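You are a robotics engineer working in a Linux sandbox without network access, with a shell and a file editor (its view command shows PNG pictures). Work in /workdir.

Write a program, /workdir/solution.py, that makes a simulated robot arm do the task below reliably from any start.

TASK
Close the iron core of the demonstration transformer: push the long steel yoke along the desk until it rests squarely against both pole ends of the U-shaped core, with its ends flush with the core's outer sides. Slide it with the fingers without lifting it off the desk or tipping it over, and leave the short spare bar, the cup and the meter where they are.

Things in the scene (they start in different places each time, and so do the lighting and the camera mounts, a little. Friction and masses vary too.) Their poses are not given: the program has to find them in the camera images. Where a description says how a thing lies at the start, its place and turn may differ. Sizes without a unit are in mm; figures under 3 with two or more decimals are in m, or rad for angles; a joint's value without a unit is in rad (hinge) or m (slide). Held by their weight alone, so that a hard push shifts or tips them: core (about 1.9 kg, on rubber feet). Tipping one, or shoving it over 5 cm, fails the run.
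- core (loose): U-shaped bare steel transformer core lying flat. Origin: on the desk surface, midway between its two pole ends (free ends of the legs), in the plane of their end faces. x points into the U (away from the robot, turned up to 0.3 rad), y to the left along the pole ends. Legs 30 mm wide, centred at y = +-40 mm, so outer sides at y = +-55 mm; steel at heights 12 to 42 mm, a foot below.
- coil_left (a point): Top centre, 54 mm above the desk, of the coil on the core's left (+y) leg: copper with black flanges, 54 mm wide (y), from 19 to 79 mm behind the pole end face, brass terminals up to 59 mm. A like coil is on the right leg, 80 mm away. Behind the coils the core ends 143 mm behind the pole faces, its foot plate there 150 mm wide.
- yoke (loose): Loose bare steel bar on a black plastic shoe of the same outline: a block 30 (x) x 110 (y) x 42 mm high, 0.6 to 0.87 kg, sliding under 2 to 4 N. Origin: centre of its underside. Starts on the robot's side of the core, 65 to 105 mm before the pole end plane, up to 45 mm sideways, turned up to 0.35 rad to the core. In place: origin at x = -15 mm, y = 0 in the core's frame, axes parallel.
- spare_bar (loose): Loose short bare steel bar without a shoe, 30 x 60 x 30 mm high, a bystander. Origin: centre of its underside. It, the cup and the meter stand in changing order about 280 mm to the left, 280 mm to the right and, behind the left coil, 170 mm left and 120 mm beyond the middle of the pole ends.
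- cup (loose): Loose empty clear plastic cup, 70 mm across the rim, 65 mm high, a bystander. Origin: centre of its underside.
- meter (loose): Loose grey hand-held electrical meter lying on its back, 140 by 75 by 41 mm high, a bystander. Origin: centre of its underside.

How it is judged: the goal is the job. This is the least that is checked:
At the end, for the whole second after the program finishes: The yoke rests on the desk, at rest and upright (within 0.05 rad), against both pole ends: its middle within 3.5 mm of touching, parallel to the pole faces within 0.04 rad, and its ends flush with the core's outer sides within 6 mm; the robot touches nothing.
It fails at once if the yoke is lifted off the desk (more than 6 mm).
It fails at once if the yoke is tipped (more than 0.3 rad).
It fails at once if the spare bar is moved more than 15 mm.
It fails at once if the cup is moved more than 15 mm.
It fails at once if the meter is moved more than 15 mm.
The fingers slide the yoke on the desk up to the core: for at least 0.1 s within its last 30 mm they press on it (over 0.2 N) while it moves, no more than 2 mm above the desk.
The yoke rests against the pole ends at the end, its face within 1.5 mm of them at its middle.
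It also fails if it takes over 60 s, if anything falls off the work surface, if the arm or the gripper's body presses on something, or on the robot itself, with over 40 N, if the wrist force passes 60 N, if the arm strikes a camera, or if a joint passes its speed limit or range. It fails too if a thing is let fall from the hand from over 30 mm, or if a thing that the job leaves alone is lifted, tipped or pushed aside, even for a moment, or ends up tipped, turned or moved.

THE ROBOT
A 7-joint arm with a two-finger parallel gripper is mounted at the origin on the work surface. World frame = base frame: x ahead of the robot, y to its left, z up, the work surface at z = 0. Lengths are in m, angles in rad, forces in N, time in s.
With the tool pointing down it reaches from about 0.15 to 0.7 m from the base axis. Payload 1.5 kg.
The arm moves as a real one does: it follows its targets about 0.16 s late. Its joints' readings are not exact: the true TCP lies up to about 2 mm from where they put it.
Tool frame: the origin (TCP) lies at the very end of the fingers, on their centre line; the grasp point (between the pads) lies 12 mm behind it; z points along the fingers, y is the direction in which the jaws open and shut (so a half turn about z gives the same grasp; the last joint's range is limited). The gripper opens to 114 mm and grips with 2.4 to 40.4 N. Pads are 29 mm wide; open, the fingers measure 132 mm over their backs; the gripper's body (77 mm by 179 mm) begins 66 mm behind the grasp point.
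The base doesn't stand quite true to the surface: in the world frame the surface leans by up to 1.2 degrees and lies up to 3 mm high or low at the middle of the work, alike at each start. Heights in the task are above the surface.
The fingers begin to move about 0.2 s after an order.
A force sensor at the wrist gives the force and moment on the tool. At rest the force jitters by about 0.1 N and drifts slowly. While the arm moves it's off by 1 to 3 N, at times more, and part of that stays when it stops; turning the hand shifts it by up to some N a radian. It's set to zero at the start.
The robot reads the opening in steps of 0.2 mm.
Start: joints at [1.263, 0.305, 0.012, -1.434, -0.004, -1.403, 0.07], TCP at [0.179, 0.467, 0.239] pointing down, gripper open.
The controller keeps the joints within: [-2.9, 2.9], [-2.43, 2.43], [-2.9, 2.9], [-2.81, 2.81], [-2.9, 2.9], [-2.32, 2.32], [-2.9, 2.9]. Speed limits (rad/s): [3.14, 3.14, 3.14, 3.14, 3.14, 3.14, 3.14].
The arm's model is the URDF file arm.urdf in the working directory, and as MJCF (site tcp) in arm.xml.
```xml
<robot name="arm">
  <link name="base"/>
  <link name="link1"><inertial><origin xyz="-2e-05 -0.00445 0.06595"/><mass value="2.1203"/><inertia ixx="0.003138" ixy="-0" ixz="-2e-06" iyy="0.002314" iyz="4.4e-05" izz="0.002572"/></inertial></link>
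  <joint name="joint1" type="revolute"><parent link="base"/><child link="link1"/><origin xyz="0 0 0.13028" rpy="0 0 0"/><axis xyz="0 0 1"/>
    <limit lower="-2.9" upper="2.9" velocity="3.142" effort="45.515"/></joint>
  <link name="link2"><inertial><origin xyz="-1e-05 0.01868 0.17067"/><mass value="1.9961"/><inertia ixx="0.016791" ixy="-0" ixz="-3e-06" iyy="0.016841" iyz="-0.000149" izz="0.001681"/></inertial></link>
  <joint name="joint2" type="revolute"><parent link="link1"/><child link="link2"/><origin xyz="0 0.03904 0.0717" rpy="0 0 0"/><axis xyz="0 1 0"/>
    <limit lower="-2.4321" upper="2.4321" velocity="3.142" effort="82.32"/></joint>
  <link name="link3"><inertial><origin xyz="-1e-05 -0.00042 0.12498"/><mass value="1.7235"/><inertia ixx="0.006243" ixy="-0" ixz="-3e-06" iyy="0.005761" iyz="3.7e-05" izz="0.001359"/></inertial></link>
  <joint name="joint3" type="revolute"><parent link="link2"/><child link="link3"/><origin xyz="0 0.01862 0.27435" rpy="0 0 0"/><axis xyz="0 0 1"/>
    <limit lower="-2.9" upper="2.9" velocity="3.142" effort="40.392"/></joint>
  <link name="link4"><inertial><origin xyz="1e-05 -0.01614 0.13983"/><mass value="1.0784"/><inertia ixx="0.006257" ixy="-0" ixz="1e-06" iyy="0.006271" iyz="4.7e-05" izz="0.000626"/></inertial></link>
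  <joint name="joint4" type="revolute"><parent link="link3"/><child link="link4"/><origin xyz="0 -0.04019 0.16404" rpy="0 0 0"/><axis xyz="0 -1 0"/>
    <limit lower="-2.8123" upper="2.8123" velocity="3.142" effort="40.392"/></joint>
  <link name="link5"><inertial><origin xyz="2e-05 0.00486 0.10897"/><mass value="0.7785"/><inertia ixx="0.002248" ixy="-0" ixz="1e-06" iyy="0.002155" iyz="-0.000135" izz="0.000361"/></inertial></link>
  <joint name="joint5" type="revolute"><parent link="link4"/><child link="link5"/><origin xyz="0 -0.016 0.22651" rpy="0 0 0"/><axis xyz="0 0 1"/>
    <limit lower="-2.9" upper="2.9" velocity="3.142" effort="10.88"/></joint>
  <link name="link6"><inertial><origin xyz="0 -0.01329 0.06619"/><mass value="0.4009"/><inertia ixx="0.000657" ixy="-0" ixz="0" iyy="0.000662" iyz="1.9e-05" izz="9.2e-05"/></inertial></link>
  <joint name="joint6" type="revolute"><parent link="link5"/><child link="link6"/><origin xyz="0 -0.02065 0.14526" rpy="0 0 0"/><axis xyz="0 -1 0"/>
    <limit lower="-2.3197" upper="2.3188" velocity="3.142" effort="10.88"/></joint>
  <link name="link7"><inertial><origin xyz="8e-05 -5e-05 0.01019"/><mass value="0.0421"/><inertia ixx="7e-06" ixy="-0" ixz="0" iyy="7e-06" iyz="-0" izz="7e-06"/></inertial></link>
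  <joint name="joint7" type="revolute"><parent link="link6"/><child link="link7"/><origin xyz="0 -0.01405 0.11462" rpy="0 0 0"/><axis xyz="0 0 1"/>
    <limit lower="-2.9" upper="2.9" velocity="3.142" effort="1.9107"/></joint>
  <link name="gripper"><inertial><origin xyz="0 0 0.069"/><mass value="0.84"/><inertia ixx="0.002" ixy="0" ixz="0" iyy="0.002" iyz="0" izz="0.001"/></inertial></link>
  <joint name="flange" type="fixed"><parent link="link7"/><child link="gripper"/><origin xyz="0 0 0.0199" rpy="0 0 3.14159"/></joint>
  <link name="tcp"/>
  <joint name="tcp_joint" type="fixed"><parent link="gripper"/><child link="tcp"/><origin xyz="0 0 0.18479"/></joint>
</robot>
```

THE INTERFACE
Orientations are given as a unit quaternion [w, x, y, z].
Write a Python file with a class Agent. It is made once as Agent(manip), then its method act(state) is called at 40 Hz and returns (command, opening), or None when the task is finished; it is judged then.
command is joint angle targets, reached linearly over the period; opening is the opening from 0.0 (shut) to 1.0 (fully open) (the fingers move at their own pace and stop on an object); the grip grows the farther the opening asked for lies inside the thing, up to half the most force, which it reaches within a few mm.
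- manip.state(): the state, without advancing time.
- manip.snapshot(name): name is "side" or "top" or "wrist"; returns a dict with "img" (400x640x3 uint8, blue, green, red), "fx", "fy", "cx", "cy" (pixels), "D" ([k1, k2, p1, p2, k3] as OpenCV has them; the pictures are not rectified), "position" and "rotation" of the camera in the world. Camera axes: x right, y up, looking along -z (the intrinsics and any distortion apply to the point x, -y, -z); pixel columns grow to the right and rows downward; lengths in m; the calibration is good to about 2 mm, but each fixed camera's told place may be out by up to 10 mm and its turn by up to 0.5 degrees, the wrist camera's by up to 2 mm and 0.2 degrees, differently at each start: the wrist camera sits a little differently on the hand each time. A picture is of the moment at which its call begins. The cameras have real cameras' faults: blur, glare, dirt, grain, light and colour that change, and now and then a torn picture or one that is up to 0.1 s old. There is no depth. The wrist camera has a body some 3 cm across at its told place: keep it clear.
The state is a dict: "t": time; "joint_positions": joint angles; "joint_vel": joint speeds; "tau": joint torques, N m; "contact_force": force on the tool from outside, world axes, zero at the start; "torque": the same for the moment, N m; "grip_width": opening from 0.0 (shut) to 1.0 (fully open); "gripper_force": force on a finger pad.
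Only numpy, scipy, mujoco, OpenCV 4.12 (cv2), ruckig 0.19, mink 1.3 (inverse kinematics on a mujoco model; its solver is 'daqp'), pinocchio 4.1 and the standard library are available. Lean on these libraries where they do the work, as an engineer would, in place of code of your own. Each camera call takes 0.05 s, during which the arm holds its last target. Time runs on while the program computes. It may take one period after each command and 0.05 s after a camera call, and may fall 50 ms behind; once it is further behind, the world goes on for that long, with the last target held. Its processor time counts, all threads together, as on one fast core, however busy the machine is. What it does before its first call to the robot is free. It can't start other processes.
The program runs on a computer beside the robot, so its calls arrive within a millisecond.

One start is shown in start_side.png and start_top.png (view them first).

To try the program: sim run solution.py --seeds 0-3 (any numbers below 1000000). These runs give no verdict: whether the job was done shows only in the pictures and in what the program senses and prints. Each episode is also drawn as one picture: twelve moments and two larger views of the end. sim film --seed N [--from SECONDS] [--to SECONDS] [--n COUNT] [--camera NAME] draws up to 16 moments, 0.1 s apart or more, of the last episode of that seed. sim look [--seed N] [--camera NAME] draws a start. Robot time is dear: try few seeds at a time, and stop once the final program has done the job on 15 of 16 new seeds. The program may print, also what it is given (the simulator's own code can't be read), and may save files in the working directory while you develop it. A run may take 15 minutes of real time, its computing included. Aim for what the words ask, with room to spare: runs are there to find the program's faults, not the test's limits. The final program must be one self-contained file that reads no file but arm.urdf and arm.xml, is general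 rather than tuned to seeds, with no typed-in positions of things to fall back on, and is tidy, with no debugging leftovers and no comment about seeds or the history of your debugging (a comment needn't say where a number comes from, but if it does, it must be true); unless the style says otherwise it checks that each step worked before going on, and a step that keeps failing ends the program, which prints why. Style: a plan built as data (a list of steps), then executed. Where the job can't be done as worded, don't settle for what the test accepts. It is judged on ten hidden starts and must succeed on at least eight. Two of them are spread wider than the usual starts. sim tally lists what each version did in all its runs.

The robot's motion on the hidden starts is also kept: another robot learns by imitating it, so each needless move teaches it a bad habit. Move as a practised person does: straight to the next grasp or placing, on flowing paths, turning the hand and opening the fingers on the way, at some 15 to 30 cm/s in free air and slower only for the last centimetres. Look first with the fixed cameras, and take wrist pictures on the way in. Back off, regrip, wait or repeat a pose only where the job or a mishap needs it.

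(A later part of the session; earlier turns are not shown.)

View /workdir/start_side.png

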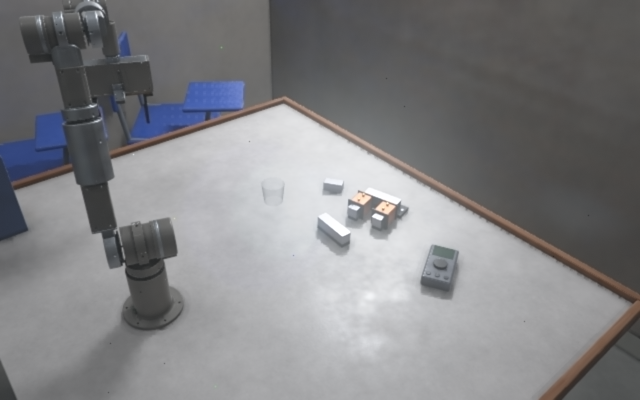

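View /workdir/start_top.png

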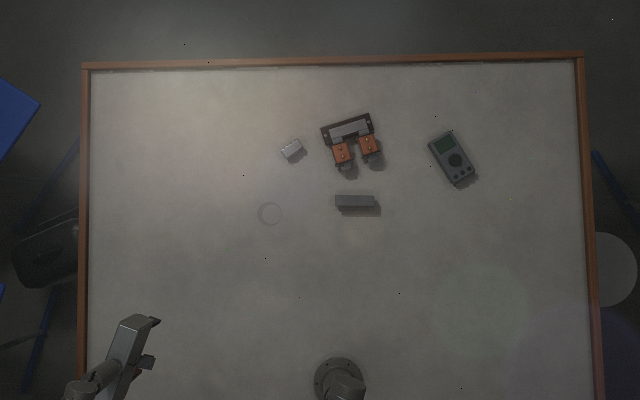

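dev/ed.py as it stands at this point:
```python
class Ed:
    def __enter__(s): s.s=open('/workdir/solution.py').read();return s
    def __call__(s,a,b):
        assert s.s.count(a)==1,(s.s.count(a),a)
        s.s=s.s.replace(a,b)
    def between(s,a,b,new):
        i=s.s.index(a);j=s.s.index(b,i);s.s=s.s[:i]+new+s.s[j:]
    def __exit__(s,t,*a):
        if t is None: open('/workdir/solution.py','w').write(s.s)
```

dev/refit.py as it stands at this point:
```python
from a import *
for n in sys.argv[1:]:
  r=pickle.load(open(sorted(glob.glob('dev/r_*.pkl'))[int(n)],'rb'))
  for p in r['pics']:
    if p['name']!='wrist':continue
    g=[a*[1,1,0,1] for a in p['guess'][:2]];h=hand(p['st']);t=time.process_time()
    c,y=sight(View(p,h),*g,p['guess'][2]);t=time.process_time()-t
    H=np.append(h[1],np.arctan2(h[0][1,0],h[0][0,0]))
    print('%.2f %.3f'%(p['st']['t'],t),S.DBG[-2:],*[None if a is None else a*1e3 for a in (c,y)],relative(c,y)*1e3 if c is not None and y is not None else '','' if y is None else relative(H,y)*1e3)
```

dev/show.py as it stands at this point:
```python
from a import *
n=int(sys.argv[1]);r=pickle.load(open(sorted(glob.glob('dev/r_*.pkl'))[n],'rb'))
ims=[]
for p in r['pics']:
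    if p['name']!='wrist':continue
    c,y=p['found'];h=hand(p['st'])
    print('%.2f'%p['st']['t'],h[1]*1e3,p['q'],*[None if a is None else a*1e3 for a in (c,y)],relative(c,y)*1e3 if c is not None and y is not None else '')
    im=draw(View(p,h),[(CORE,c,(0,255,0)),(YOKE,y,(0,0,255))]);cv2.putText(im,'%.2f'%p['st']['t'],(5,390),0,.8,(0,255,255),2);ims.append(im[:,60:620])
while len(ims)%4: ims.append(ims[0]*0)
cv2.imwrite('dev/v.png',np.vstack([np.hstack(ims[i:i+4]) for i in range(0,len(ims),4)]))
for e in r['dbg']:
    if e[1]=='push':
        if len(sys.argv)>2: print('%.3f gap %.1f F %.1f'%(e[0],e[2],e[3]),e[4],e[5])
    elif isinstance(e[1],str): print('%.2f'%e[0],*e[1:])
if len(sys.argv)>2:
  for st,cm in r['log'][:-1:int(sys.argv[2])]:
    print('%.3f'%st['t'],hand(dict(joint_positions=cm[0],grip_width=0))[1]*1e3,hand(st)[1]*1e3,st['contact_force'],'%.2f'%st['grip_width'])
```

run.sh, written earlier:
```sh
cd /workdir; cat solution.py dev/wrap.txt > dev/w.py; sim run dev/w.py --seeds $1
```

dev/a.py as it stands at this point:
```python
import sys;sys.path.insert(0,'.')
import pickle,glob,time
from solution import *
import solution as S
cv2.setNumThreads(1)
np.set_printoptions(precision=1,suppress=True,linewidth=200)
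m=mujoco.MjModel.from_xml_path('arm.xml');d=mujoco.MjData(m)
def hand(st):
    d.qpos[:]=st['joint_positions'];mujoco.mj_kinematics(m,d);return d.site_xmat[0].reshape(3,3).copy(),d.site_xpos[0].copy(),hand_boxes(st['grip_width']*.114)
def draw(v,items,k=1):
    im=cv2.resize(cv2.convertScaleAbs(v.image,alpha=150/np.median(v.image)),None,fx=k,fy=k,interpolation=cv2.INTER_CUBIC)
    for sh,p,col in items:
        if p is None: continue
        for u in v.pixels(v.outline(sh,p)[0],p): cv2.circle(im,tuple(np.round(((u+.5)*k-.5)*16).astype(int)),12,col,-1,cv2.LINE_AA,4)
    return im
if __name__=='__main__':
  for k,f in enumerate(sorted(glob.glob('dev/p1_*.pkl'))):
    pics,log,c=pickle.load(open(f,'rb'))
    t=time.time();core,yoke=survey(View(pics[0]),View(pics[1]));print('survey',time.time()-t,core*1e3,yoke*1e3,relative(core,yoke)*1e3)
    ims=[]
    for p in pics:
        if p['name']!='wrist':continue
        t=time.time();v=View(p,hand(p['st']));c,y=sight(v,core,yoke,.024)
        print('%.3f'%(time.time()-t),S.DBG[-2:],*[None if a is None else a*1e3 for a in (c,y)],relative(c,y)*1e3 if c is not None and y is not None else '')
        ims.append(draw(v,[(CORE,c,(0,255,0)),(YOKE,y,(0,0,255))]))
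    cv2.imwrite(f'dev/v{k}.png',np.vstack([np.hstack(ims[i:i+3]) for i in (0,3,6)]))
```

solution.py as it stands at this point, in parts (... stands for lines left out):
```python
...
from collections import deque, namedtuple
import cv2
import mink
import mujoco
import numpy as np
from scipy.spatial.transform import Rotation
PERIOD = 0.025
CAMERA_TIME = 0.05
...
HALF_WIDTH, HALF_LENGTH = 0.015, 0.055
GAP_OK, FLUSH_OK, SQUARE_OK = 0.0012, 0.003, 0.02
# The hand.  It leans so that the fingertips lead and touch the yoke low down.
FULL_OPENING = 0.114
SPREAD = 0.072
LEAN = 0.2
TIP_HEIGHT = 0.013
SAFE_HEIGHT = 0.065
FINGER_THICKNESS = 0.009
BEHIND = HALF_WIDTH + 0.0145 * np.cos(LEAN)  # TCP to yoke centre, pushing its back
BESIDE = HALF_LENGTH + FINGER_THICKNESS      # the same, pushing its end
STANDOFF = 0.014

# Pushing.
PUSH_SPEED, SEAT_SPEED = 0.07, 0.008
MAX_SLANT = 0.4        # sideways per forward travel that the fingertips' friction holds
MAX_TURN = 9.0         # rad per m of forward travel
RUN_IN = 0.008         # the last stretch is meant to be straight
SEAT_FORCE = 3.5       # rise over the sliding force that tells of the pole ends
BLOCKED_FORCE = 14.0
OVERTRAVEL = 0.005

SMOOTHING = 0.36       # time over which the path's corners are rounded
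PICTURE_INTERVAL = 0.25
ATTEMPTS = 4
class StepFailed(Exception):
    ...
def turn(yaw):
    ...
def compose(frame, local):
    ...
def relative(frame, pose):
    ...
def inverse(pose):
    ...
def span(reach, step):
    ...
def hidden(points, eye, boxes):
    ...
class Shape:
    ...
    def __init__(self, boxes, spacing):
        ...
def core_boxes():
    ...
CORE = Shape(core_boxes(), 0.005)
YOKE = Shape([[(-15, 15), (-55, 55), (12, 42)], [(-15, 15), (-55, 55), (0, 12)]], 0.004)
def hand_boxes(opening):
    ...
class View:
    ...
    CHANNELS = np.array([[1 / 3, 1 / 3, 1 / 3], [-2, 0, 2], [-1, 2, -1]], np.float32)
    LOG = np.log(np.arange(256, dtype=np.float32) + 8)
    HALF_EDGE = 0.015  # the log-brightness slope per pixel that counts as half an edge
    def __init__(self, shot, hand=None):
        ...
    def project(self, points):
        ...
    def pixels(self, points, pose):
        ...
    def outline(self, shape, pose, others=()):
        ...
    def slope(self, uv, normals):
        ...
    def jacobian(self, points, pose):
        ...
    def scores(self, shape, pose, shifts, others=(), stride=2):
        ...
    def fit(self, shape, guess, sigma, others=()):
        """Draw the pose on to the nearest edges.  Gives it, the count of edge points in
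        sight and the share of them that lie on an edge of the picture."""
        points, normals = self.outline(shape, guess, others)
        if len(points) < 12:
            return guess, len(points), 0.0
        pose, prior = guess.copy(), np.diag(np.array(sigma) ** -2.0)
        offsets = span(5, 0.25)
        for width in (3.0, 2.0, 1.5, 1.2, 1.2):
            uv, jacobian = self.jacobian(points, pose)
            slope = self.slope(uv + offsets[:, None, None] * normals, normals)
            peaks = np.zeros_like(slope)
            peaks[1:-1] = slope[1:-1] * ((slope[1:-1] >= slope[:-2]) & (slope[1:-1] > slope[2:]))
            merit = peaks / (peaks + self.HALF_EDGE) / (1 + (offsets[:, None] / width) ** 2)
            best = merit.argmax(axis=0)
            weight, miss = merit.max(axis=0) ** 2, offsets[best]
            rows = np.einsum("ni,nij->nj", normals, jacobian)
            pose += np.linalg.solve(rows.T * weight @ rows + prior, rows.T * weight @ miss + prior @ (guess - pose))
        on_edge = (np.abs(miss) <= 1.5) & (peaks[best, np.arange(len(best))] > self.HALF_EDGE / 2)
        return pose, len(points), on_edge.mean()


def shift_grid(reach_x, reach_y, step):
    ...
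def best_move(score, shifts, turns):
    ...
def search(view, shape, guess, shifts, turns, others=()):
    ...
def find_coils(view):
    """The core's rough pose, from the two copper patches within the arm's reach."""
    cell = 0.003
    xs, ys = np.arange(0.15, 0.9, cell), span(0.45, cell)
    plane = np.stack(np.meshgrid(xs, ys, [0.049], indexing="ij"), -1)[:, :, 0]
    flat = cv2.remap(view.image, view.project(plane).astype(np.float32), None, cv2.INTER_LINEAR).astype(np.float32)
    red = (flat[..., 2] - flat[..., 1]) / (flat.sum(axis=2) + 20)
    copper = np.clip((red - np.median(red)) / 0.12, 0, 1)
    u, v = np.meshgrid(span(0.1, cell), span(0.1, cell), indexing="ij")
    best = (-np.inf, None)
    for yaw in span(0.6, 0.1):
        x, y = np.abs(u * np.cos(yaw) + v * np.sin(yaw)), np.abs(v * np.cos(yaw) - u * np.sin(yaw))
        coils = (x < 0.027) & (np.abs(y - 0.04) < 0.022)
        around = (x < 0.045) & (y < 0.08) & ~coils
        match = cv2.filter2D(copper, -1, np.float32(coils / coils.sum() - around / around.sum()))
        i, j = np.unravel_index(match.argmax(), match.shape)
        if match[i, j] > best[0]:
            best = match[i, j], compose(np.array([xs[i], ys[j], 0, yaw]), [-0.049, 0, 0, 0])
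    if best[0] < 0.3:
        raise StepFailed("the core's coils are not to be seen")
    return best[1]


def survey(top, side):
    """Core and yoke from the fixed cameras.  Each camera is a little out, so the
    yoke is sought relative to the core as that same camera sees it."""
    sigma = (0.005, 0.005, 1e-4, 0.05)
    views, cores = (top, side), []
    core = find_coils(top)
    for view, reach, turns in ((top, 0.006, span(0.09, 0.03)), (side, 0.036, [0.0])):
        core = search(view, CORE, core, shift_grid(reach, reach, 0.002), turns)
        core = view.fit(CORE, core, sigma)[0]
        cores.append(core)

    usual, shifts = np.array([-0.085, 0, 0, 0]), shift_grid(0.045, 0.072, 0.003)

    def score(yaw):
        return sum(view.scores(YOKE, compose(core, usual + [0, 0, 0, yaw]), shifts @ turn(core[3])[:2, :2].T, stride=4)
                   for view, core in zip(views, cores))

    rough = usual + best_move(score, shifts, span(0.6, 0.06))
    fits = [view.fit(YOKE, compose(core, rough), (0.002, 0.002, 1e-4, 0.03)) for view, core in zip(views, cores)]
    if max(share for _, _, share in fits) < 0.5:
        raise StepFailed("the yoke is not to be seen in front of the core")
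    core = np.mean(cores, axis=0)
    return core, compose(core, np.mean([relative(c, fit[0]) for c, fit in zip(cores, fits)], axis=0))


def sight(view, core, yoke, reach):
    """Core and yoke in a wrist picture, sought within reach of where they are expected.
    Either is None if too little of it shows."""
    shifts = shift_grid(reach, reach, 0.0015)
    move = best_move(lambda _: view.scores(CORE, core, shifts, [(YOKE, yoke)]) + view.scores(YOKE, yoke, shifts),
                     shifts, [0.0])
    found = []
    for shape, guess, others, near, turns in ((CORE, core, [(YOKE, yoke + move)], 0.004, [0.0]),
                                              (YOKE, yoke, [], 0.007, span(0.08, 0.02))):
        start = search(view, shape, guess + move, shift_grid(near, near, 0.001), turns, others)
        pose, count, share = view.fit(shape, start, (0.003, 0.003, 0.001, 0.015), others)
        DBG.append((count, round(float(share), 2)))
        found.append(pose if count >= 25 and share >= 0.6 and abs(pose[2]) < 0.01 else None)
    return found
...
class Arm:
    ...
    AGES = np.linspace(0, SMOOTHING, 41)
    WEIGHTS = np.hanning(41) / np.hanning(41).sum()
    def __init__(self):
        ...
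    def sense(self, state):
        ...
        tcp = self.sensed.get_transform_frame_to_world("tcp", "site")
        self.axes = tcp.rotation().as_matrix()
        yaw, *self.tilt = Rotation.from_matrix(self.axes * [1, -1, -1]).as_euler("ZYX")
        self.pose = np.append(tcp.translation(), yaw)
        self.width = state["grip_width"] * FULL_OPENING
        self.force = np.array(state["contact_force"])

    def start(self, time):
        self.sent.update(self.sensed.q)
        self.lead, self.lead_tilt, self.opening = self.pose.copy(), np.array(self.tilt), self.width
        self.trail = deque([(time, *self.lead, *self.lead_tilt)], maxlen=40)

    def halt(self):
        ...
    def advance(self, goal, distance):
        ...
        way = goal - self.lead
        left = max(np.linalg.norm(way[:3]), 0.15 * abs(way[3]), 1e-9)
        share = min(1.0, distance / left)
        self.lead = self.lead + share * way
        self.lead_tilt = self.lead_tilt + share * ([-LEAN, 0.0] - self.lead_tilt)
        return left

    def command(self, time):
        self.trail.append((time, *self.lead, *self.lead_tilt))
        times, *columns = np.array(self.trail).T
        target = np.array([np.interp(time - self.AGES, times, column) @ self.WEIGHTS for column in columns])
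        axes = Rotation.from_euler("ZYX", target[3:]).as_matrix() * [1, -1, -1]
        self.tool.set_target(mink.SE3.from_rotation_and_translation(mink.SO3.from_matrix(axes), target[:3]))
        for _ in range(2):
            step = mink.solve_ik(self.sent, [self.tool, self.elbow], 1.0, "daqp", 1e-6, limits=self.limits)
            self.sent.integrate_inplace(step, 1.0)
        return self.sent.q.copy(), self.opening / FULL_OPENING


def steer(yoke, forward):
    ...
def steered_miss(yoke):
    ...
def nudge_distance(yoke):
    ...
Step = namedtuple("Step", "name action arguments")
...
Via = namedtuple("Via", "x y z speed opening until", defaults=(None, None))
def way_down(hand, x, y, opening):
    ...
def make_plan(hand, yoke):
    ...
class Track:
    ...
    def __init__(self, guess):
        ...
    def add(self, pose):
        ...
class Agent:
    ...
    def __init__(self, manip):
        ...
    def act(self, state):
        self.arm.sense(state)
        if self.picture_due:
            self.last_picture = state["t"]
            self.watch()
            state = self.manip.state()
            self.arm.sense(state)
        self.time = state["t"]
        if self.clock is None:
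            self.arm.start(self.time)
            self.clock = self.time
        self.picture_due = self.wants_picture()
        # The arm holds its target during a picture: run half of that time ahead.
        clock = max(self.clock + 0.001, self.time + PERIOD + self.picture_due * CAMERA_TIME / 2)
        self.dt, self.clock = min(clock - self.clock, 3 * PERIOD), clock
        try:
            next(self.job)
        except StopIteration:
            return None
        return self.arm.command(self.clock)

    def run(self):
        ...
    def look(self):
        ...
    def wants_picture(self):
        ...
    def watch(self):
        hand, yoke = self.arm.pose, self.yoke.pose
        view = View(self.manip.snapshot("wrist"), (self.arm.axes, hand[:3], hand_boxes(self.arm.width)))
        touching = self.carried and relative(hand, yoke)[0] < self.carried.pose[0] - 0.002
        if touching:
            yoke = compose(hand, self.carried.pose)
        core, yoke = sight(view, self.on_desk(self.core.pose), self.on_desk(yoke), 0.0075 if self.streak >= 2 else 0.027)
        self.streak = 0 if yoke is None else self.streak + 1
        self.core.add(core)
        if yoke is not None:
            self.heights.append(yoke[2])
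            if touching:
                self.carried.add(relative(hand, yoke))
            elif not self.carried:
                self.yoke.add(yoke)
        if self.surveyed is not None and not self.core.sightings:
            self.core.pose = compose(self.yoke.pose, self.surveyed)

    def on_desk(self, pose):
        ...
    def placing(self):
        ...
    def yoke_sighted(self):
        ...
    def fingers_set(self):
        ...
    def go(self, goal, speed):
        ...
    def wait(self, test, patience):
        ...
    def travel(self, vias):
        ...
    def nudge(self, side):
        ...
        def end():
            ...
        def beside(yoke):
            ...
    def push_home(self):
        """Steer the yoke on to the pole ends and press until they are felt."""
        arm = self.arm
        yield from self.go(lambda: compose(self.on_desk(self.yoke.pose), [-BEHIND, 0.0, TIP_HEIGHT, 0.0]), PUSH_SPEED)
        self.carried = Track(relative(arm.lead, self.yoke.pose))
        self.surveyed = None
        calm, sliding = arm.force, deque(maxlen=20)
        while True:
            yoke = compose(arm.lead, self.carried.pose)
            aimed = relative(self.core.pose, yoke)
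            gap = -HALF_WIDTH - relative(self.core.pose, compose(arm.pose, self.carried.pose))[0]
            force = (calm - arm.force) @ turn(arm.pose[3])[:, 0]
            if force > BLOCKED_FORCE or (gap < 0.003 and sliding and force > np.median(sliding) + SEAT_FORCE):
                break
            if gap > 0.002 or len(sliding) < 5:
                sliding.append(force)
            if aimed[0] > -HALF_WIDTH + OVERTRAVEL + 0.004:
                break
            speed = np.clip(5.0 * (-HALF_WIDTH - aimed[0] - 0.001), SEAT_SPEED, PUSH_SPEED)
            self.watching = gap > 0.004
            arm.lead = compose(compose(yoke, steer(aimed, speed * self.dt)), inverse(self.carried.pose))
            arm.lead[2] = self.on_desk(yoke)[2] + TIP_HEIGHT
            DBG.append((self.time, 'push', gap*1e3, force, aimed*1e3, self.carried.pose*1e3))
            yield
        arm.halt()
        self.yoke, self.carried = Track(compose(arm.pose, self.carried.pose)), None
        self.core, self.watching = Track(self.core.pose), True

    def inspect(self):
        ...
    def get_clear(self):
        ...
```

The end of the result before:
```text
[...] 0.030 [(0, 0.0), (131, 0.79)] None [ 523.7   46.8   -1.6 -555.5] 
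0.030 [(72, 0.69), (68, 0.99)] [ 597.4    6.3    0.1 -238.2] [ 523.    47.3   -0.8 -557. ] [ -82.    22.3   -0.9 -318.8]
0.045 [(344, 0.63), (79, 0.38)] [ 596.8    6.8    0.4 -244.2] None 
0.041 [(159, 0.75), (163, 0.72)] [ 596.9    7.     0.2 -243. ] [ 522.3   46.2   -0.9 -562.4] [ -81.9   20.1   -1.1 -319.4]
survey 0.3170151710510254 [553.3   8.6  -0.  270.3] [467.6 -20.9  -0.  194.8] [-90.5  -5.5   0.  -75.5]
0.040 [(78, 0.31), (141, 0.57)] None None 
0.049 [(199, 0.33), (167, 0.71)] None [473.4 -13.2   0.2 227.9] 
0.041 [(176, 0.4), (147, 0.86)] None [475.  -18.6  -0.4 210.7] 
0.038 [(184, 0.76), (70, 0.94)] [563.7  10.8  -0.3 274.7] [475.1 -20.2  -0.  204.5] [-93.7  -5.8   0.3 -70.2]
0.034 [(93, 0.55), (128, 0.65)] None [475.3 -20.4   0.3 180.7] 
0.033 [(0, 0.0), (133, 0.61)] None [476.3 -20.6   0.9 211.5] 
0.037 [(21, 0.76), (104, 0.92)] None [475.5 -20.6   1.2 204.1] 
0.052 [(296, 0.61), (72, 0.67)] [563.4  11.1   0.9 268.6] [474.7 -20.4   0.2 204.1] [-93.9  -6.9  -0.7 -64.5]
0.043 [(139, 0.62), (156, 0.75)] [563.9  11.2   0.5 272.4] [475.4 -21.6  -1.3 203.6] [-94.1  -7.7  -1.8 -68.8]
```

```bash
cd /workdir/dev; python - <<'E'
from ed import Ed
with Ed() as r:
    r.between("        on_edge = ","        return pose, len","""        on_edge = slope[len(offsets) // 2] > np.maximum(0.6 * slope.max(axis=0), self.HALF_EDGE / 2)
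""")
    r("cell = 0.003","cell = 0.004")
    r("span(0.6, 0.1)","span(0.6, 0.12)")
    r("span(0.1, cell), span(0.1, cell)","span(0.09, cell), span(0.09, cell)")
    r("np.arange(0.15, 0.9, cell), span(0.45, cell)","np.arange(0.2, 0.88, cell), span(0.4, cell)")
    r("(top, 0.006,","(top, 0.008,")
    r("self.carried.add(relative(hand, yoke))","self.carried.add(relative(hand, yoke) * [1, 1, 1, 0])  # two fingers hold it square")
    r("self.carried = Track(relative(arm.lead, self.yoke.pose))","self.carried = Track(np.array([BEHIND, 0.0, -TIP_HEIGHT, 0.0]))")
    r("MAX_SLANT = 0.4 ","MAX_SLANT = 0.5 ")
    r("0.0145 * np.cos(LEAN) ","0.0135")
    r("    def start(self, time):","    def start(self):")
    r("        self.trail = deque([(time, *self.lead, *self.lead_tilt)], maxlen=40)\n\n    def halt","        self.trail = deque([(0.0, *self.lead, *self.lead_tilt)], maxlen=40)\n\n    def halt")
    r("    def command(self, time):\n","    def command(self, dt):\n        time = self.trail[-1][0] + dt\n")
    r("self.arm.start(self.time)","self.arm.start()")
    r("        self.dt, self.clock = min(clock - self.clock, 3 * PERIOD), clock\n","        self.dt = dt = min(clock - self.clock, 2.5 * PERIOD)\n        self.clock = clock\n")
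    r("self.arm.command(self.clock)","self.arm.command(dt)")
    r("        cv2.setNumThreads(1)\n","        cv2.setNumThreads(1)\n        warm_up()\n")
    r("DBG=[]\n",'''

def warm_up():
    """Pay the first-use costs of the picture code before the clock runs."""
    shot = {"img": np.zeros((400, 640, 3), np.uint8), "position": [0, 0, 0.3], "rotation": [1, 0, 0, 0],
            "fx": 400, "fy": 400, "cx": 320, "cy": 200, "D": np.zeros(5)}
    for _ in range(2):
        for view in (View(shot), View(shot)):
            sight(view, np.zeros(4), np.array([-0.05, 0, 0, 0]), 0.027)

DBG=[]
''')
E
cd ..; export OMP_NUM_THREADS=1; python dev/refit.py 0; python dev/a.py | cut -c1-110; sh dev/run.sh 4-6;  for i in -3 -2 -1; do python dev/show.py $i; cp dev/v.png dev/v$i.png; done
```

```text
2.44 0.095 [(21, 0.81), (133, 0.88)] None [ 521.6   47.4   -0.1 -476.8]  [ 102.7  -32.  -145.5   72.2]
2.72 0.030 [(121, 0.6), (125, 0.81)] None [ 523.9   47.    -0.5 -570.6]  [  57.8  -14.9 -117.2  -12.5]
2.99 0.030 [(116, 0.68), (71, 0.99)] [ 598.3    7.1    0.1 -246. ] [ 522.7   47.4   -0.7 -564.7] [ -83.2   20.7   -0.8 -318.7] [ 40.  -10.4 -82.   -8.4]
3.27 0.026 [(66, 0.76), (70, 0.9)] [ 597.6    7.     0.  -244.7] [ 522.7   47.7   -0.8 -563. ] [ -82.5   21.3   -0.8 -318.3] [ 40.6  -0.2 -53.1 -16.9]
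3.54 0.022 [(30, 0.87), (70, 0.76)] [ 596.9    7.    -0.  -253.2] [ 522.4   47.7   -0.4 -568.5] [ -82.3   20.7   -0.3 -315.3] [ 39.6   0.3 -20.8 -17.9]
3.82 0.037 [(47, 0.83), (130, 0.92)] [ 597.6    6.8    0.  -243. ] [ 523.8   46.7   -0.9 -523.2] [ -81.3   21.    -1.  -280.2] [ 28.9   1.7 -11.6 -25.4]
4.09 0.028 [(103, 0.56), (130, 0.88)] None [ 538.5   37.2   -1.7 -375. ]  [ 27.9   1.6 -11.5  -3.9]
4.37 0.028 [(154, 0.64), (130, 0.9)] [ 596.6    7.1    0.2 -243.6] [ 554.7   26.9   -1.9 -263.9] [-45.5   9.1  -2.2 -20.3] [ 27.4   1.7 -11.2   9.6]
4.65 0.028 [(149, 0.81), (130, 0.83)] [ 596.9    6.5   -0.5 -244.6] [ 567.    20.4   -0.5 -229.6] [-32.4   6.3  -0.1  15. ] [28.   2.7 -9.2  1.2]
4.92 0.032 [(171, 0.82), (130, 0.95)] [ 597.     6.9    0.3 -244.1] [ 578.    13.2   -1.9 -217.4] [-20.    1.5  -2.3  26.6] [ 27.2   2.5 -11.1   7.5]
5.42 0.034 [(186, 0.83), (130, 0.91)] [ 597.     7.     0.4 -244.4] [ 582.7   12.7   -0.2 -243.7] [-15.2   2.1  -0.6   0.8] [28.1  3.2 -9.3 -6.3]
5.70 0.033 [(188, 0.83), (130, 0.95)] [ 597.     6.9    0.3 -243.6] [ 582.9   12.3   -0.1 -243.2] [-15.    1.8  -0.4   0.4] [28.5  2.9 -9.8  1.2]
5.97 0.030 [(158, 0.78), (70, 0.96)] [ 597.3    6.9   -1.4 -245.4] [ 581.9   13.    -0.1 -246.8] [-16.4   2.2   1.3  -1.5] [ 41.5   3.4 -32.7  12.6]
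survey 0.8865902423858643 [548.8  33.1  -0.   55.3] [ 449.4   22.7   -0.  -189.8] [ -99.8   -5.     0.  -245.1
0.034 [(74, 0.66), (166, 0.83)] [552.9  40.2  -0.2  57.2] [ 451.5   35.3   -0.4 -156.8] [-101.5    1.    -0.2 
0.381 [(141, 0.59), (160, 0.79)] None [ 453.2   28.1   -0.2 -163.8] 
0.148 [(131, 0.59), (147, 0.87)] None [ 449.1   33.8   -0.1 -114.2] 
0.067 [(197, 0.86), (68, 1.0)] [552.8  42.4  -0.2  55.4] [ 451.3   31.9    0.1 -185.9] [-102.    -4.9    0.3 -
0.138 [(113, 0.88), (68, 0.99)] [550.9  42.2  -0.3  57.5] [ 451.2   32.     0.8 -188.3] [-100.2   -4.5    1.  
0.091 [(0, 0.0), (130, 0.97)] None [ 452.    31.2   -1.1 -186.4] 
0.048 [(26, 0.85), (70, 0.99)] [552.9  42.2   0.   54.5] [ 451.2   31.6   -0.  -184.5] [-102.1   -5.1   -0.  -
0.046 [(302, 0.7), (55, 0.78)] [552.1  42.6   0.8  52.3] [ 451.8   32.9   -0.  -128.1] [-100.7   -4.5   -0.8 -
0.045 [(161, 0.76), (161, 0.89)] [552.6  42.3   0.   57.6] [ 450.7   30.9   -0.3 -191.9] [-102.4   -5.5   -0.3
survey 0.536773681640625 [ 608.8   15.3    0.  -239.3] [ 533.3   55.3   -0.  -548.8] [ -82.9   21.    -0.  -30
0.028 [(12, 0.83), (163, 0.73)] None [ 516.8   47.4   -0.1 -493.7] 
0.028 [(64, 0.42), (163, 0.92)] None [ 518.8   54.    -0.  -547.8] 
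0.026 [(96, 0.47), (126, 0.94)] None [ 517.3   46.5    0.  -505.3] 
0.026 [(183, 0.82), (68, 0.96)] [ 597.2    7.    -0.2 -244.6] [ 522.9   47.2   -0.4 -555.9] [ -81.8   20.9   -
0.033 [(166, 0.77), (68, 0.93)] [ 598.     6.9   -0.7 -251.1] [ 522.8   47.2   -0.5 -553.7] [ -82.8   20.4    
0.027 [(0, 0.0), (129, 0.99)] None [ 523.7   46.8   -1.6 -556. ] 
0.027 [(73, 0.85), (68, 0.99)] [ 597.4    6.2    0.1 -238.3] [ 523.    47.3   -0.8 -556.7] [ -82.    22.3   -0
0.037 [(344, 0.81), (79, 0.75)] [ 596.8    6.8    0.4 -244. ] [ 528.6   38.4    0.1 -473.4] [ -73.8   14.1   -
0.039 [(159, 0.81), (162, 0.78)] [ 597.     7.     0.2 -243.1] [ 522.3   46.2   -0.9 -564.3] [ -81.9   20.    
survey 0.2111530303955078 [553.4   8.6  -0.  270.9] [467.6 -20.9  -0.  194.6] [-90.6  -5.4   0.  -76.3]
0.034 [(77, 0.57), (141, 0.82)] None [473.  -13.3   0.3 190.8] 
0.037 [(200, 0.54), (167, 0.94)] None [473.4 -13.2   0.3 228.1] 
0.035 [(178, 0.69), (147, 0.95)] [565.5   3.4   0.1 274.9] [474.7 -17.5  -0.2 211.8] [-93.    4.5  -0.3 -63.1]
0.041 [(184, 0.78), (70, 0.99)] [563.7  10.8  -0.3 274.8] [475.1 -20.2  -0.  204.9] [-93.7  -5.8   0.3 -69.9]
0.035 [(93, 0.76), (128, 0.89)] [562.   10.5  -0.6 267.1] [475.3 -20.4   0.3 179.7] [-91.8  -6.9   0.9 -87.4]
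0.031 [(0, 0.0), (133, 0.92)] None [476.3 -20.6   0.9 211.5] 
0.033 [(20, 0.8), (104, 0.99)] None [475.5 -20.6   1.2 204.2] 
0.036 [(295, 0.74), (72, 0.67)] [563.4  11.1   0.9 268.7] [474.7 -20.4   0.2 204.1] [-93.9  -6.9  -0.7 -64.7]
0.030 [(136, 0.66), (156, 0.76)] [564.   11.3  -0.1 272.7] [475.4 -21.6  -1.3 203.8] [-94.2  -7.8  -1.3 -68.9]
seed 4: stopped at 0.00 s: the program stopped with an error, or used up its computing time (0.0 s)
  peaks (forces smoothed over 0.04 s; joint_speed as a share of its limit): {'wrist_N': 0.0, 'joint_speed': 0.0}
  printed:
    Traceback (most recent call last):
      File "/workdir/dev/w.py", line 637, in __init__
        def __init__(s,m): super().__init__(_M(m))
                           ~~~~~~~~~~~~~~~~^^^^^^^
      File "/workdir/dev/w.py", line 445, in __init__
        warm_up()
        ~~~~~~~^^
      File "/workdir/dev/w.py", line 299, in warm_up
        sight(view, np.zeros(4), np.array([-0.05, 0, 0, 0]), 0.027)
        ~~~~~^^^^^^^^^^^^^^^^^^^^^^^^^^^^^^^^^^^^^^^^^^^^^^^^^^^^^^
      File "/workdir/dev/w.py", line 630, in sight
        r=_sight(view,core,yoke,reach);_rec['pics'][-1].update(guess=(core,yoke,reach),found=r,q=DBG[-2:]);return r
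                                       ~~~~~~~~~~~~^^^^
    IndexError: list index out of range
seed 5: stopped at 0.00 s: the program stopped with an error, or used up its computing time (0.0 s)
  peaks (forces smoothed over 0.04 s; joint_speed as a share of its limit): {'wrist_N': 0.0, 'joint_speed': 0.0}
  printed:
    Traceback (most recent call last):
      File "/workdir/dev/w.py", line 637, in __init__
        def __init__(s,m): super().__init__(_M(m))
                           ~~~~~~~~~~~~~~~~^^^^^^^
      File "/workdir/dev/w.py", line 445, in __init__
        warm_up()
        ~~~~~~~^^
      File "/workdir/dev/w.py", line 299, in warm_up
        sight(view, np.zeros(4), np.array([-0.05, 0, 0, 0]), 0.027)
        ~~~~~^^^^^^^^^^^^^^^^^^^^^^^^^^^^^^^^^^^^^^^^^^^^^^^^^^^^^^
      File "/workdir/dev/w.py", line 630, in sight
        r=_sight(view,core,yoke,reach);_rec['pics'][-1].update(guess=(core,yoke,reach),found=r,q=DBG[-2:]);return r
                                       ~~~~~~~~~~~~^^^^
    IndexError: list index out of range
seed 6: stopped at 0.00 s: the program stopped with an error, or used up its computing time (0.0 s)
  peaks (forces smoothed over 0.04 s; joint_speed as a share of its limit): {'wrist_N': 0.0, 'joint_speed': 0.0}
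  printed:
    Traceback (most recent call last):
      File "/workdir/dev/w.py", line 637, in __init__
        def __init__(s,m): super().__init__(_M(m))
                           ~~~~~~~~~~~~~~~~^^^^^^^
      File "/workdir/dev/w.py", line 445, in __init__
        warm_up()
        ~~~~~~~^^
      File "/workdir/dev/w.py", line 299, in warm_up
        sight(view, np.zeros(4), np.array([-0.05, 0, 0, 0]), 0.027)
        ~~~~~^^^^^^^^^^^^^^^^^^^^^^^^^^^^^^^^^^^^^^^^^^^^^^^^^^^^^^
      File "/workdir/dev/w.py", line 630, in sight
        r=_sight(view,core,yoke,reach);_rec['pics'][-1].update(guess=(core,yoke,reach),found=r,q=DBG[-2:]);return r
                                       ~~~~~~~~~~~~^^^^
    IndexError: list index out of range
3 run
2.44 [450.7 128.3 145.5] [(23, 0.52), (133, 0.51)] None None 
2.72 [482.8  90.2 116.7] [(121, 0.51), (126, 0.63)] None [ 524.7   46.    -1.1 -537.1] 
2.99 [494.2  77.4  81.3] [(117, 0.57), (71, 0.9)] None [ 522.4   47.3   -2.6 -564.2] 
3.27 [488.1  69.   52.2] [(64, 0.73), (70, 0.77)] [ 598.6    7.    -2.1 -245.1] [ 522.3   46.9   -3.8 -547.2] [ -83.7   20.2   -1.7 -302.1]
3.54 [488.5  68.2  20.4] [(29, 1.0), (70, 0.77)] [ 597.8    6.8   -1.7 -247.7] [ 523.1   47.9   -3.7 -540.8] [ -82.5   21.5   -2.  -293. ]
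3.82 [497.6  59.   10.6] [(47, 0.87), (130, 0.72)] [ 598.1    6.8   -0.8 -241.9] [ 522.3   46.3   -3.9 -526.4] [ -83.    20.2   -3.1 -284.5]
4.09 [511.9  45.8   9.8] [(107, 0.32), (131, 0.82)] None [ 537.9   36.7   -3.5 -392.3] 
4.37 [527.8  32.6   9.3] [(154, 0.4), (130, 0.89)] None [ 554.6   26.5   -3.3 -291.5] 
4.65 [539.1  24.2   8.7] [(154, 0.71), (130, 0.78)] [ 597.     6.8   -0.4 -245.9] [ 567.    19.7   -2.1 -234.6] [-32.2   5.2  -1.7  11.3]
4.92 [550.9  16.8   9.1] [(172, 0.78), (130, 0.88)] [ 596.9    6.9    0.5 -243. ] [ 577.4   12.4   -4.4 -224.3] [-20.2   0.6  -4.9  18.7]
5.42 [554.6  16.2   9.1] [(176, 0.81), (130, 0.72)] [ 596.9    7.     0.5 -244.1] [ 582.1   11.7   -2.8 -260.4] [-15.5   1.   -3.3 -16.3]
5.70 [554.5  16.3   9.7] [(187, 0.78), (130, 0.73)] [ 597.     7.     0.3 -244.3] [ 582.1   11.7   -2.7 -227.6] [-15.6   1.   -2.9  16.7]
5.97 [540.9  20.4  32.6] [(158, 0.7), (70, 0.8)] [ 597.3    6.8   -1.7 -245.4] [ 581.3   11.5   -3.3 -246.2] [-16.7   0.7  -1.6  -0.7]
0.00 reach behind the yoke [ -82.9   20.8   -0.  -307.5]
3.22 push the yoke home [ -82.9   20.8   -0.  -307.5]
5.38 withdraw [-16.    0.7  -3.    1.9]
5.85 check the joint [-15.6   1.   -3.1   0.2]
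Traceback (most recent call last):
  File "/workdir/dev/show.py", line 2, in <module>
    n=int(sys.argv[1]);r=pickle.load(open(sorted(glob.glob('dev/r_*.pkl'))[n],'rb'))
                                          ~~~~~~~~~~~~~~~~~~~~~~~~~~~~~~~~^^^
IndexError: list index out of range
Traceback (most recent call last):
  File "/workdir/dev/show.py", line 2, in <module>
    n=int(sys.argv[1]);r=pickle.load(open(sorted(glob.glob('dev/r_*.pkl'))[n],'rb'))
                                          ~~~~~~~~~~~~~~~~~~~~~~~~~~~~~~~~^^^
IndexError: list index out of range
```

```bash
cd /workdir/dev; python - <<'E'
from ed import Ed
with Ed() as r:
    r("share >= 0.6 ","share >= 0.7 ")
    r("< 0.19)","< 0.16)")
E
cd ..; sed -i "s/r=_sight(view,core,yoke,reach);_rec\['pics'\]\[-1\]/r=_sight(view,core,yoke,reach);(_rec['pics'] or [{}])[-1]/" dev/wrap.txt;  sh dev/run.sh 4-6;  for i in -3 -2 -1; do python dev/show.py $i; cp dev/v.png dev/v$i.png; done
```

```text
seed 4: ran (7.6 s, 0.42 s of it while the program computed)
  peaks (forces smoothed over 0.04 s; joint_speed as a share of its limit): {'wrist_N': 7.89, 'joint_speed': 0.2}
  printed:
    core closed: gap 0.8 mm, 0.2 mm sideways, turned 0.004 rad
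seed 5: ran (7.91 s, 0.98 s of it while the program computed)
  peaks (forces smoothed over 0.04 s; joint_speed as a share of its limit): {'wrist_N': 7.56, 'joint_speed': 0.4}
  printed:
    core closed: gap 0.3 mm, -0.6 mm sideways, turned 0.003 rad
seed 6: ran (7.36 s, 0.48 s of it while the program computed)
  peaks (forces smoothed over 0.04 s; joint_speed as a share of its limit): {'wrist_N': 7.58, 'joint_speed': 0.23}
  printed:
    core closed: gap 1.0 mm, 0.3 mm sideways, turned -0.003 rad
seed 4 drawn, picture: /workdir/pics/film_12_4.png
seed 5 drawn, picture: /workdir/pics/film_12_5.png
seed 6 drawn, picture: /workdir/pics/film_12_6.png
3 run
2.73 [486.4  86.3 130.9] [(165, 0.67), (127, 0.82)] None [ 550.5   51.3    0.1 -198. ] 
3.01 [510.6  62.3  98.3] [(170, 0.76), (70, 0.79)] [618.9  30.9  -0.4 -68.6] [ 552.2   48.6    0.5 -200.2] [ -67.8   13.1    0.9 -131.6]
3.28 [509.4  59.7  59.9] [(122, 0.72), (70, 0.96)] [618.7  31.3   0.5 -73.4] [ 552.7   48.4    0.6 -198. ] [ -67.1   12.2    0.  -124.6]
3.56 [510.7  58.8  25.7] [(72, 0.82), (70, 0.93)] [618.8  31.4   1.  -72.8] [ 553.5   48.3    0.9 -195.7] [ -66.3   12.1   -0.1 -122.9]
3.83 [523.3  53.6  13.6] [(98, 0.81), (72, 0.69)] [617.9  31.4   0.8 -76.3] None 
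4.11 [540.1  47.3  13.1] [(159, 0.7), (131, 0.92)] [619.8  31.    1.6 -62.9] [ 568.9   44.7    1.3 -111.3] [-51.6  10.4  -0.3 -48.3]
4.38 [558.8  39.8  13.2] [(152, 0.55), (130, 0.85)] None [587.8  38.5   1.5 -71.4] 
4.66 [569.9  35.4  13.3] [(173, 0.8), (130, 0.95)] [618.3  31.4   1.5 -71.2] [598.7  34.1   1.2 -72.1] [-19.8   1.4  -0.3  -0.9]
5.28 [574.2  34.2  13.2] [(187, 0.82), (130, 0.87)] [618.3  31.4   1.7 -71.7] [603.1  32.8   1.7 -74.7] [-15.2   0.3  -0.   -3. ]
5.56 [573.8  34.   13.8] [(188, 0.8), (130, 0.95)] [618.3  31.4   1.5 -71.1] [602.3  32.8   1.2 -73.8] [-16.1   0.3  -0.3  -2.7]
5.83 [560.6  32.7  39.1] [(167, 0.8), (70, 0.86)] [618.6  31.4   0.1 -70.7] [602.   33.    1.5 -73.3] [-16.6   0.4   1.3  -2.6]
0.00 reach behind the yoke [ -67.1   11.9   -0.  -124. ]
3.26 push the yoke home [ -68.7   14.3    0.7 -130.5]
5.23 withdraw [-15.3   0.3  -0.1  -3.9]
5.68 check the joint [-15.6   0.3  -0.1  -2.8]
2.75 [482.7  57.5 130. ] [(49, 0.65), (122, 0.96)] None [ 555.9   12.2    0.  -469.5] 
3.02 [505.7  33.6  97.3] [(127, 0.77), (68, 0.97)] [ 639.6    1.6   -0.7 -262.9] [ 557.9   10.6   -0.  -488. ] [ -81.3  -12.5    0.7 -225. ]
3.30 [516.5  31.7  60.4] [(102, 0.75), (70, 0.99)] [ 639.7    1.9   -1.1 -262.4] [ 557.8   10.8   -0.4 -477.5] [ -81.4  -12.6    0.7 -215.1]
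3.58 [519.6  31.   25.7] [(47, 0.77), (70, 0.96)] [ 639.5    1.1   -0.  -248.6] [ 558.2   10.6   -0.7 -477.9] [ -81.1  -10.8   -0.6 -229.3]
3.85 [531.2  24.8  13. ] [(69, 0.72), (131, 0.92)] [ 639.4    1.6   -0.8 -262.5] [ 557.8   11.    -0.7 -487.3] [ -81.2  -12.1    0.  -224.8]
4.15 [551.   19.9  12.2] [(125, 0.65), (131, 0.99)] None [ 578.9    8.4   -0.9 -369.7] 
4.42 [570.4  16.9  12.1] [(152, 0.7), (131, 0.98)] [ 640.1    2.2   -0.8 -261.4] [ 598.9    7.4   -1.  -295.6] [-41.1  -5.6  -0.2 -34.3]
4.70 [587.1  15.3  12.2] [(157, 0.77), (130, 0.95)] [ 639.5    1.5   -0.9 -245.7] [ 615.4    6.8   -1.  -258. ] [-24.6  -0.7  -0.1 -12.4]
5.55 [596.2  13.9  12.1] [(177, 0.85), (131, 0.98)] [ 639.5    1.5   -0.6 -248.8] [ 624.4    5.6   -1.  -244.7] [-15.6   0.3  -0.4   4.1]
5.83 [595.8  13.8  12.5] [(186, 0.86), (130, 0.95)] [ 639.7    1.5   -0.9 -248.3] [ 625.1    5.5   -0.8 -254.4] [-15.1   0.4   0.2  -6.1]
6.10 [582.9  15.1  38.1] [(170, 0.86), (70, 0.96)] [ 639.9    1.6   -2.  -246.2] [ 624.2    5.8   -0.9 -242.1] [-16.3   0.3   1.2   4.1]
0.00 reach behind the yoke [ -81.    -9.4    0.  -229.9]
3.27 push the yoke home [ -82.4  -12.     0.7 -215.8]
5.50 withdraw [-15.    0.1  -0.2   7.7]
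5.92 check the joint [-15.4   0.3  -0.1  -1. ]
2.76 [363.3 162.2 132.9] [(32, 0.75), (126, 0.89)] [ 528.6  102.2   -0.1 -127.3] [ 426.3  106.1   -0.2 -429.6] [-102.    -9.1   -0.1 -302.3]
3.03 [381.  133.1  98.5] [(74, 0.82), (69, 0.97)] [ 528.7  104.5   -0.7 -150.7] [ 425.1  107.5   -0.7 -447.9] [-102.9  -12.6   -0.  -297.2]
3.31 [386.2 125.3  60.9] [(39, 0.64), (70, 0.97)] None [ 425.2  107.6   -1.  -444.4] 
3.58 [387.2 124.6  26.5] [(17, 0.94), (70, 0.97)] None [ 425.1  107.3   -1.  -445.6] 
3.86 [397.6 119.   12.8] [(21, 0.86), (130, 0.92)] None [ 425.2  107.2   -1.9 -412.7] 
4.13 [415.4 116.5  11.6] [(51, 0.55), (130, 0.98)] None [ 444.4  106.4   -2.2 -331. ] 
4.41 [434.9 113.6  11.4] [(114, 0.69), (131, 0.98)] None [ 464.7  106.1   -1.9 -235. ] 
4.68 [454.7 111.5  11.4] [(156, 0.72), (131, 0.98)] [ 529.5  105.    -1.6 -137.8] [ 484.6  106.2   -2.4 -176.3] [-44.6  -5.   -0.8 -38.5]
4.96 [472.8 110.3  11.5] [(156, 0.72), (131, 0.98)] [ 529.5  105.4   -1.7 -140.2] [ 502.9  106.    -2.9 -148.7] [-26.4  -3.1  -1.2  -8.6]
5.23 [479.9 110.3  11.5] [(170, 0.82), (131, 0.98)] [ 529.3  104.9   -1.6 -127.2] [ 510.2  106.1   -2.8 -143.7] [-19.1  -1.3  -1.2 -16.5]
5.73 [483.6 110.4  11.2] [(177, 0.81), (131, 0.96)] [ 529.5  105.1   -1.4 -131.6] [ 514.1  106.4   -2.1 -119.2] [-15.4  -0.8  -0.7  12.5]
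6.01 [483.2 110.3  12.3] [(177, 0.8), (130, 0.95)] [ 529.3  105.    -1.5 -127.8] [ 514.2  106.3   -1.9 -120.3] [-15.1  -0.6  -0.4   7.4]
6.28 [469.8 110.5  38.1] [(162, 0.69), (70, 0.89)] None [ 513.7  106.5   -1.6 -149.5] 
6.56 [466.9 111.3  61. ] [(191, 0.74), (70, 0.99)] [ 529.2  105.2   -1.4 -130.5] [ 514.   106.8   -2.  -128. ] [-15.2  -0.4  -0.6   2.5]
0.00 reach behind the yoke [-103.5   -9.8   -0.  -325.3]
3.28 push the yoke home [-102.4  -10.8   -0.1 -299.8]
5.68 withdraw [-15.8  -0.8  -1.5   7.9]
6.11 check the joint [-15.3  -0.7  -0.5   9.9]
```

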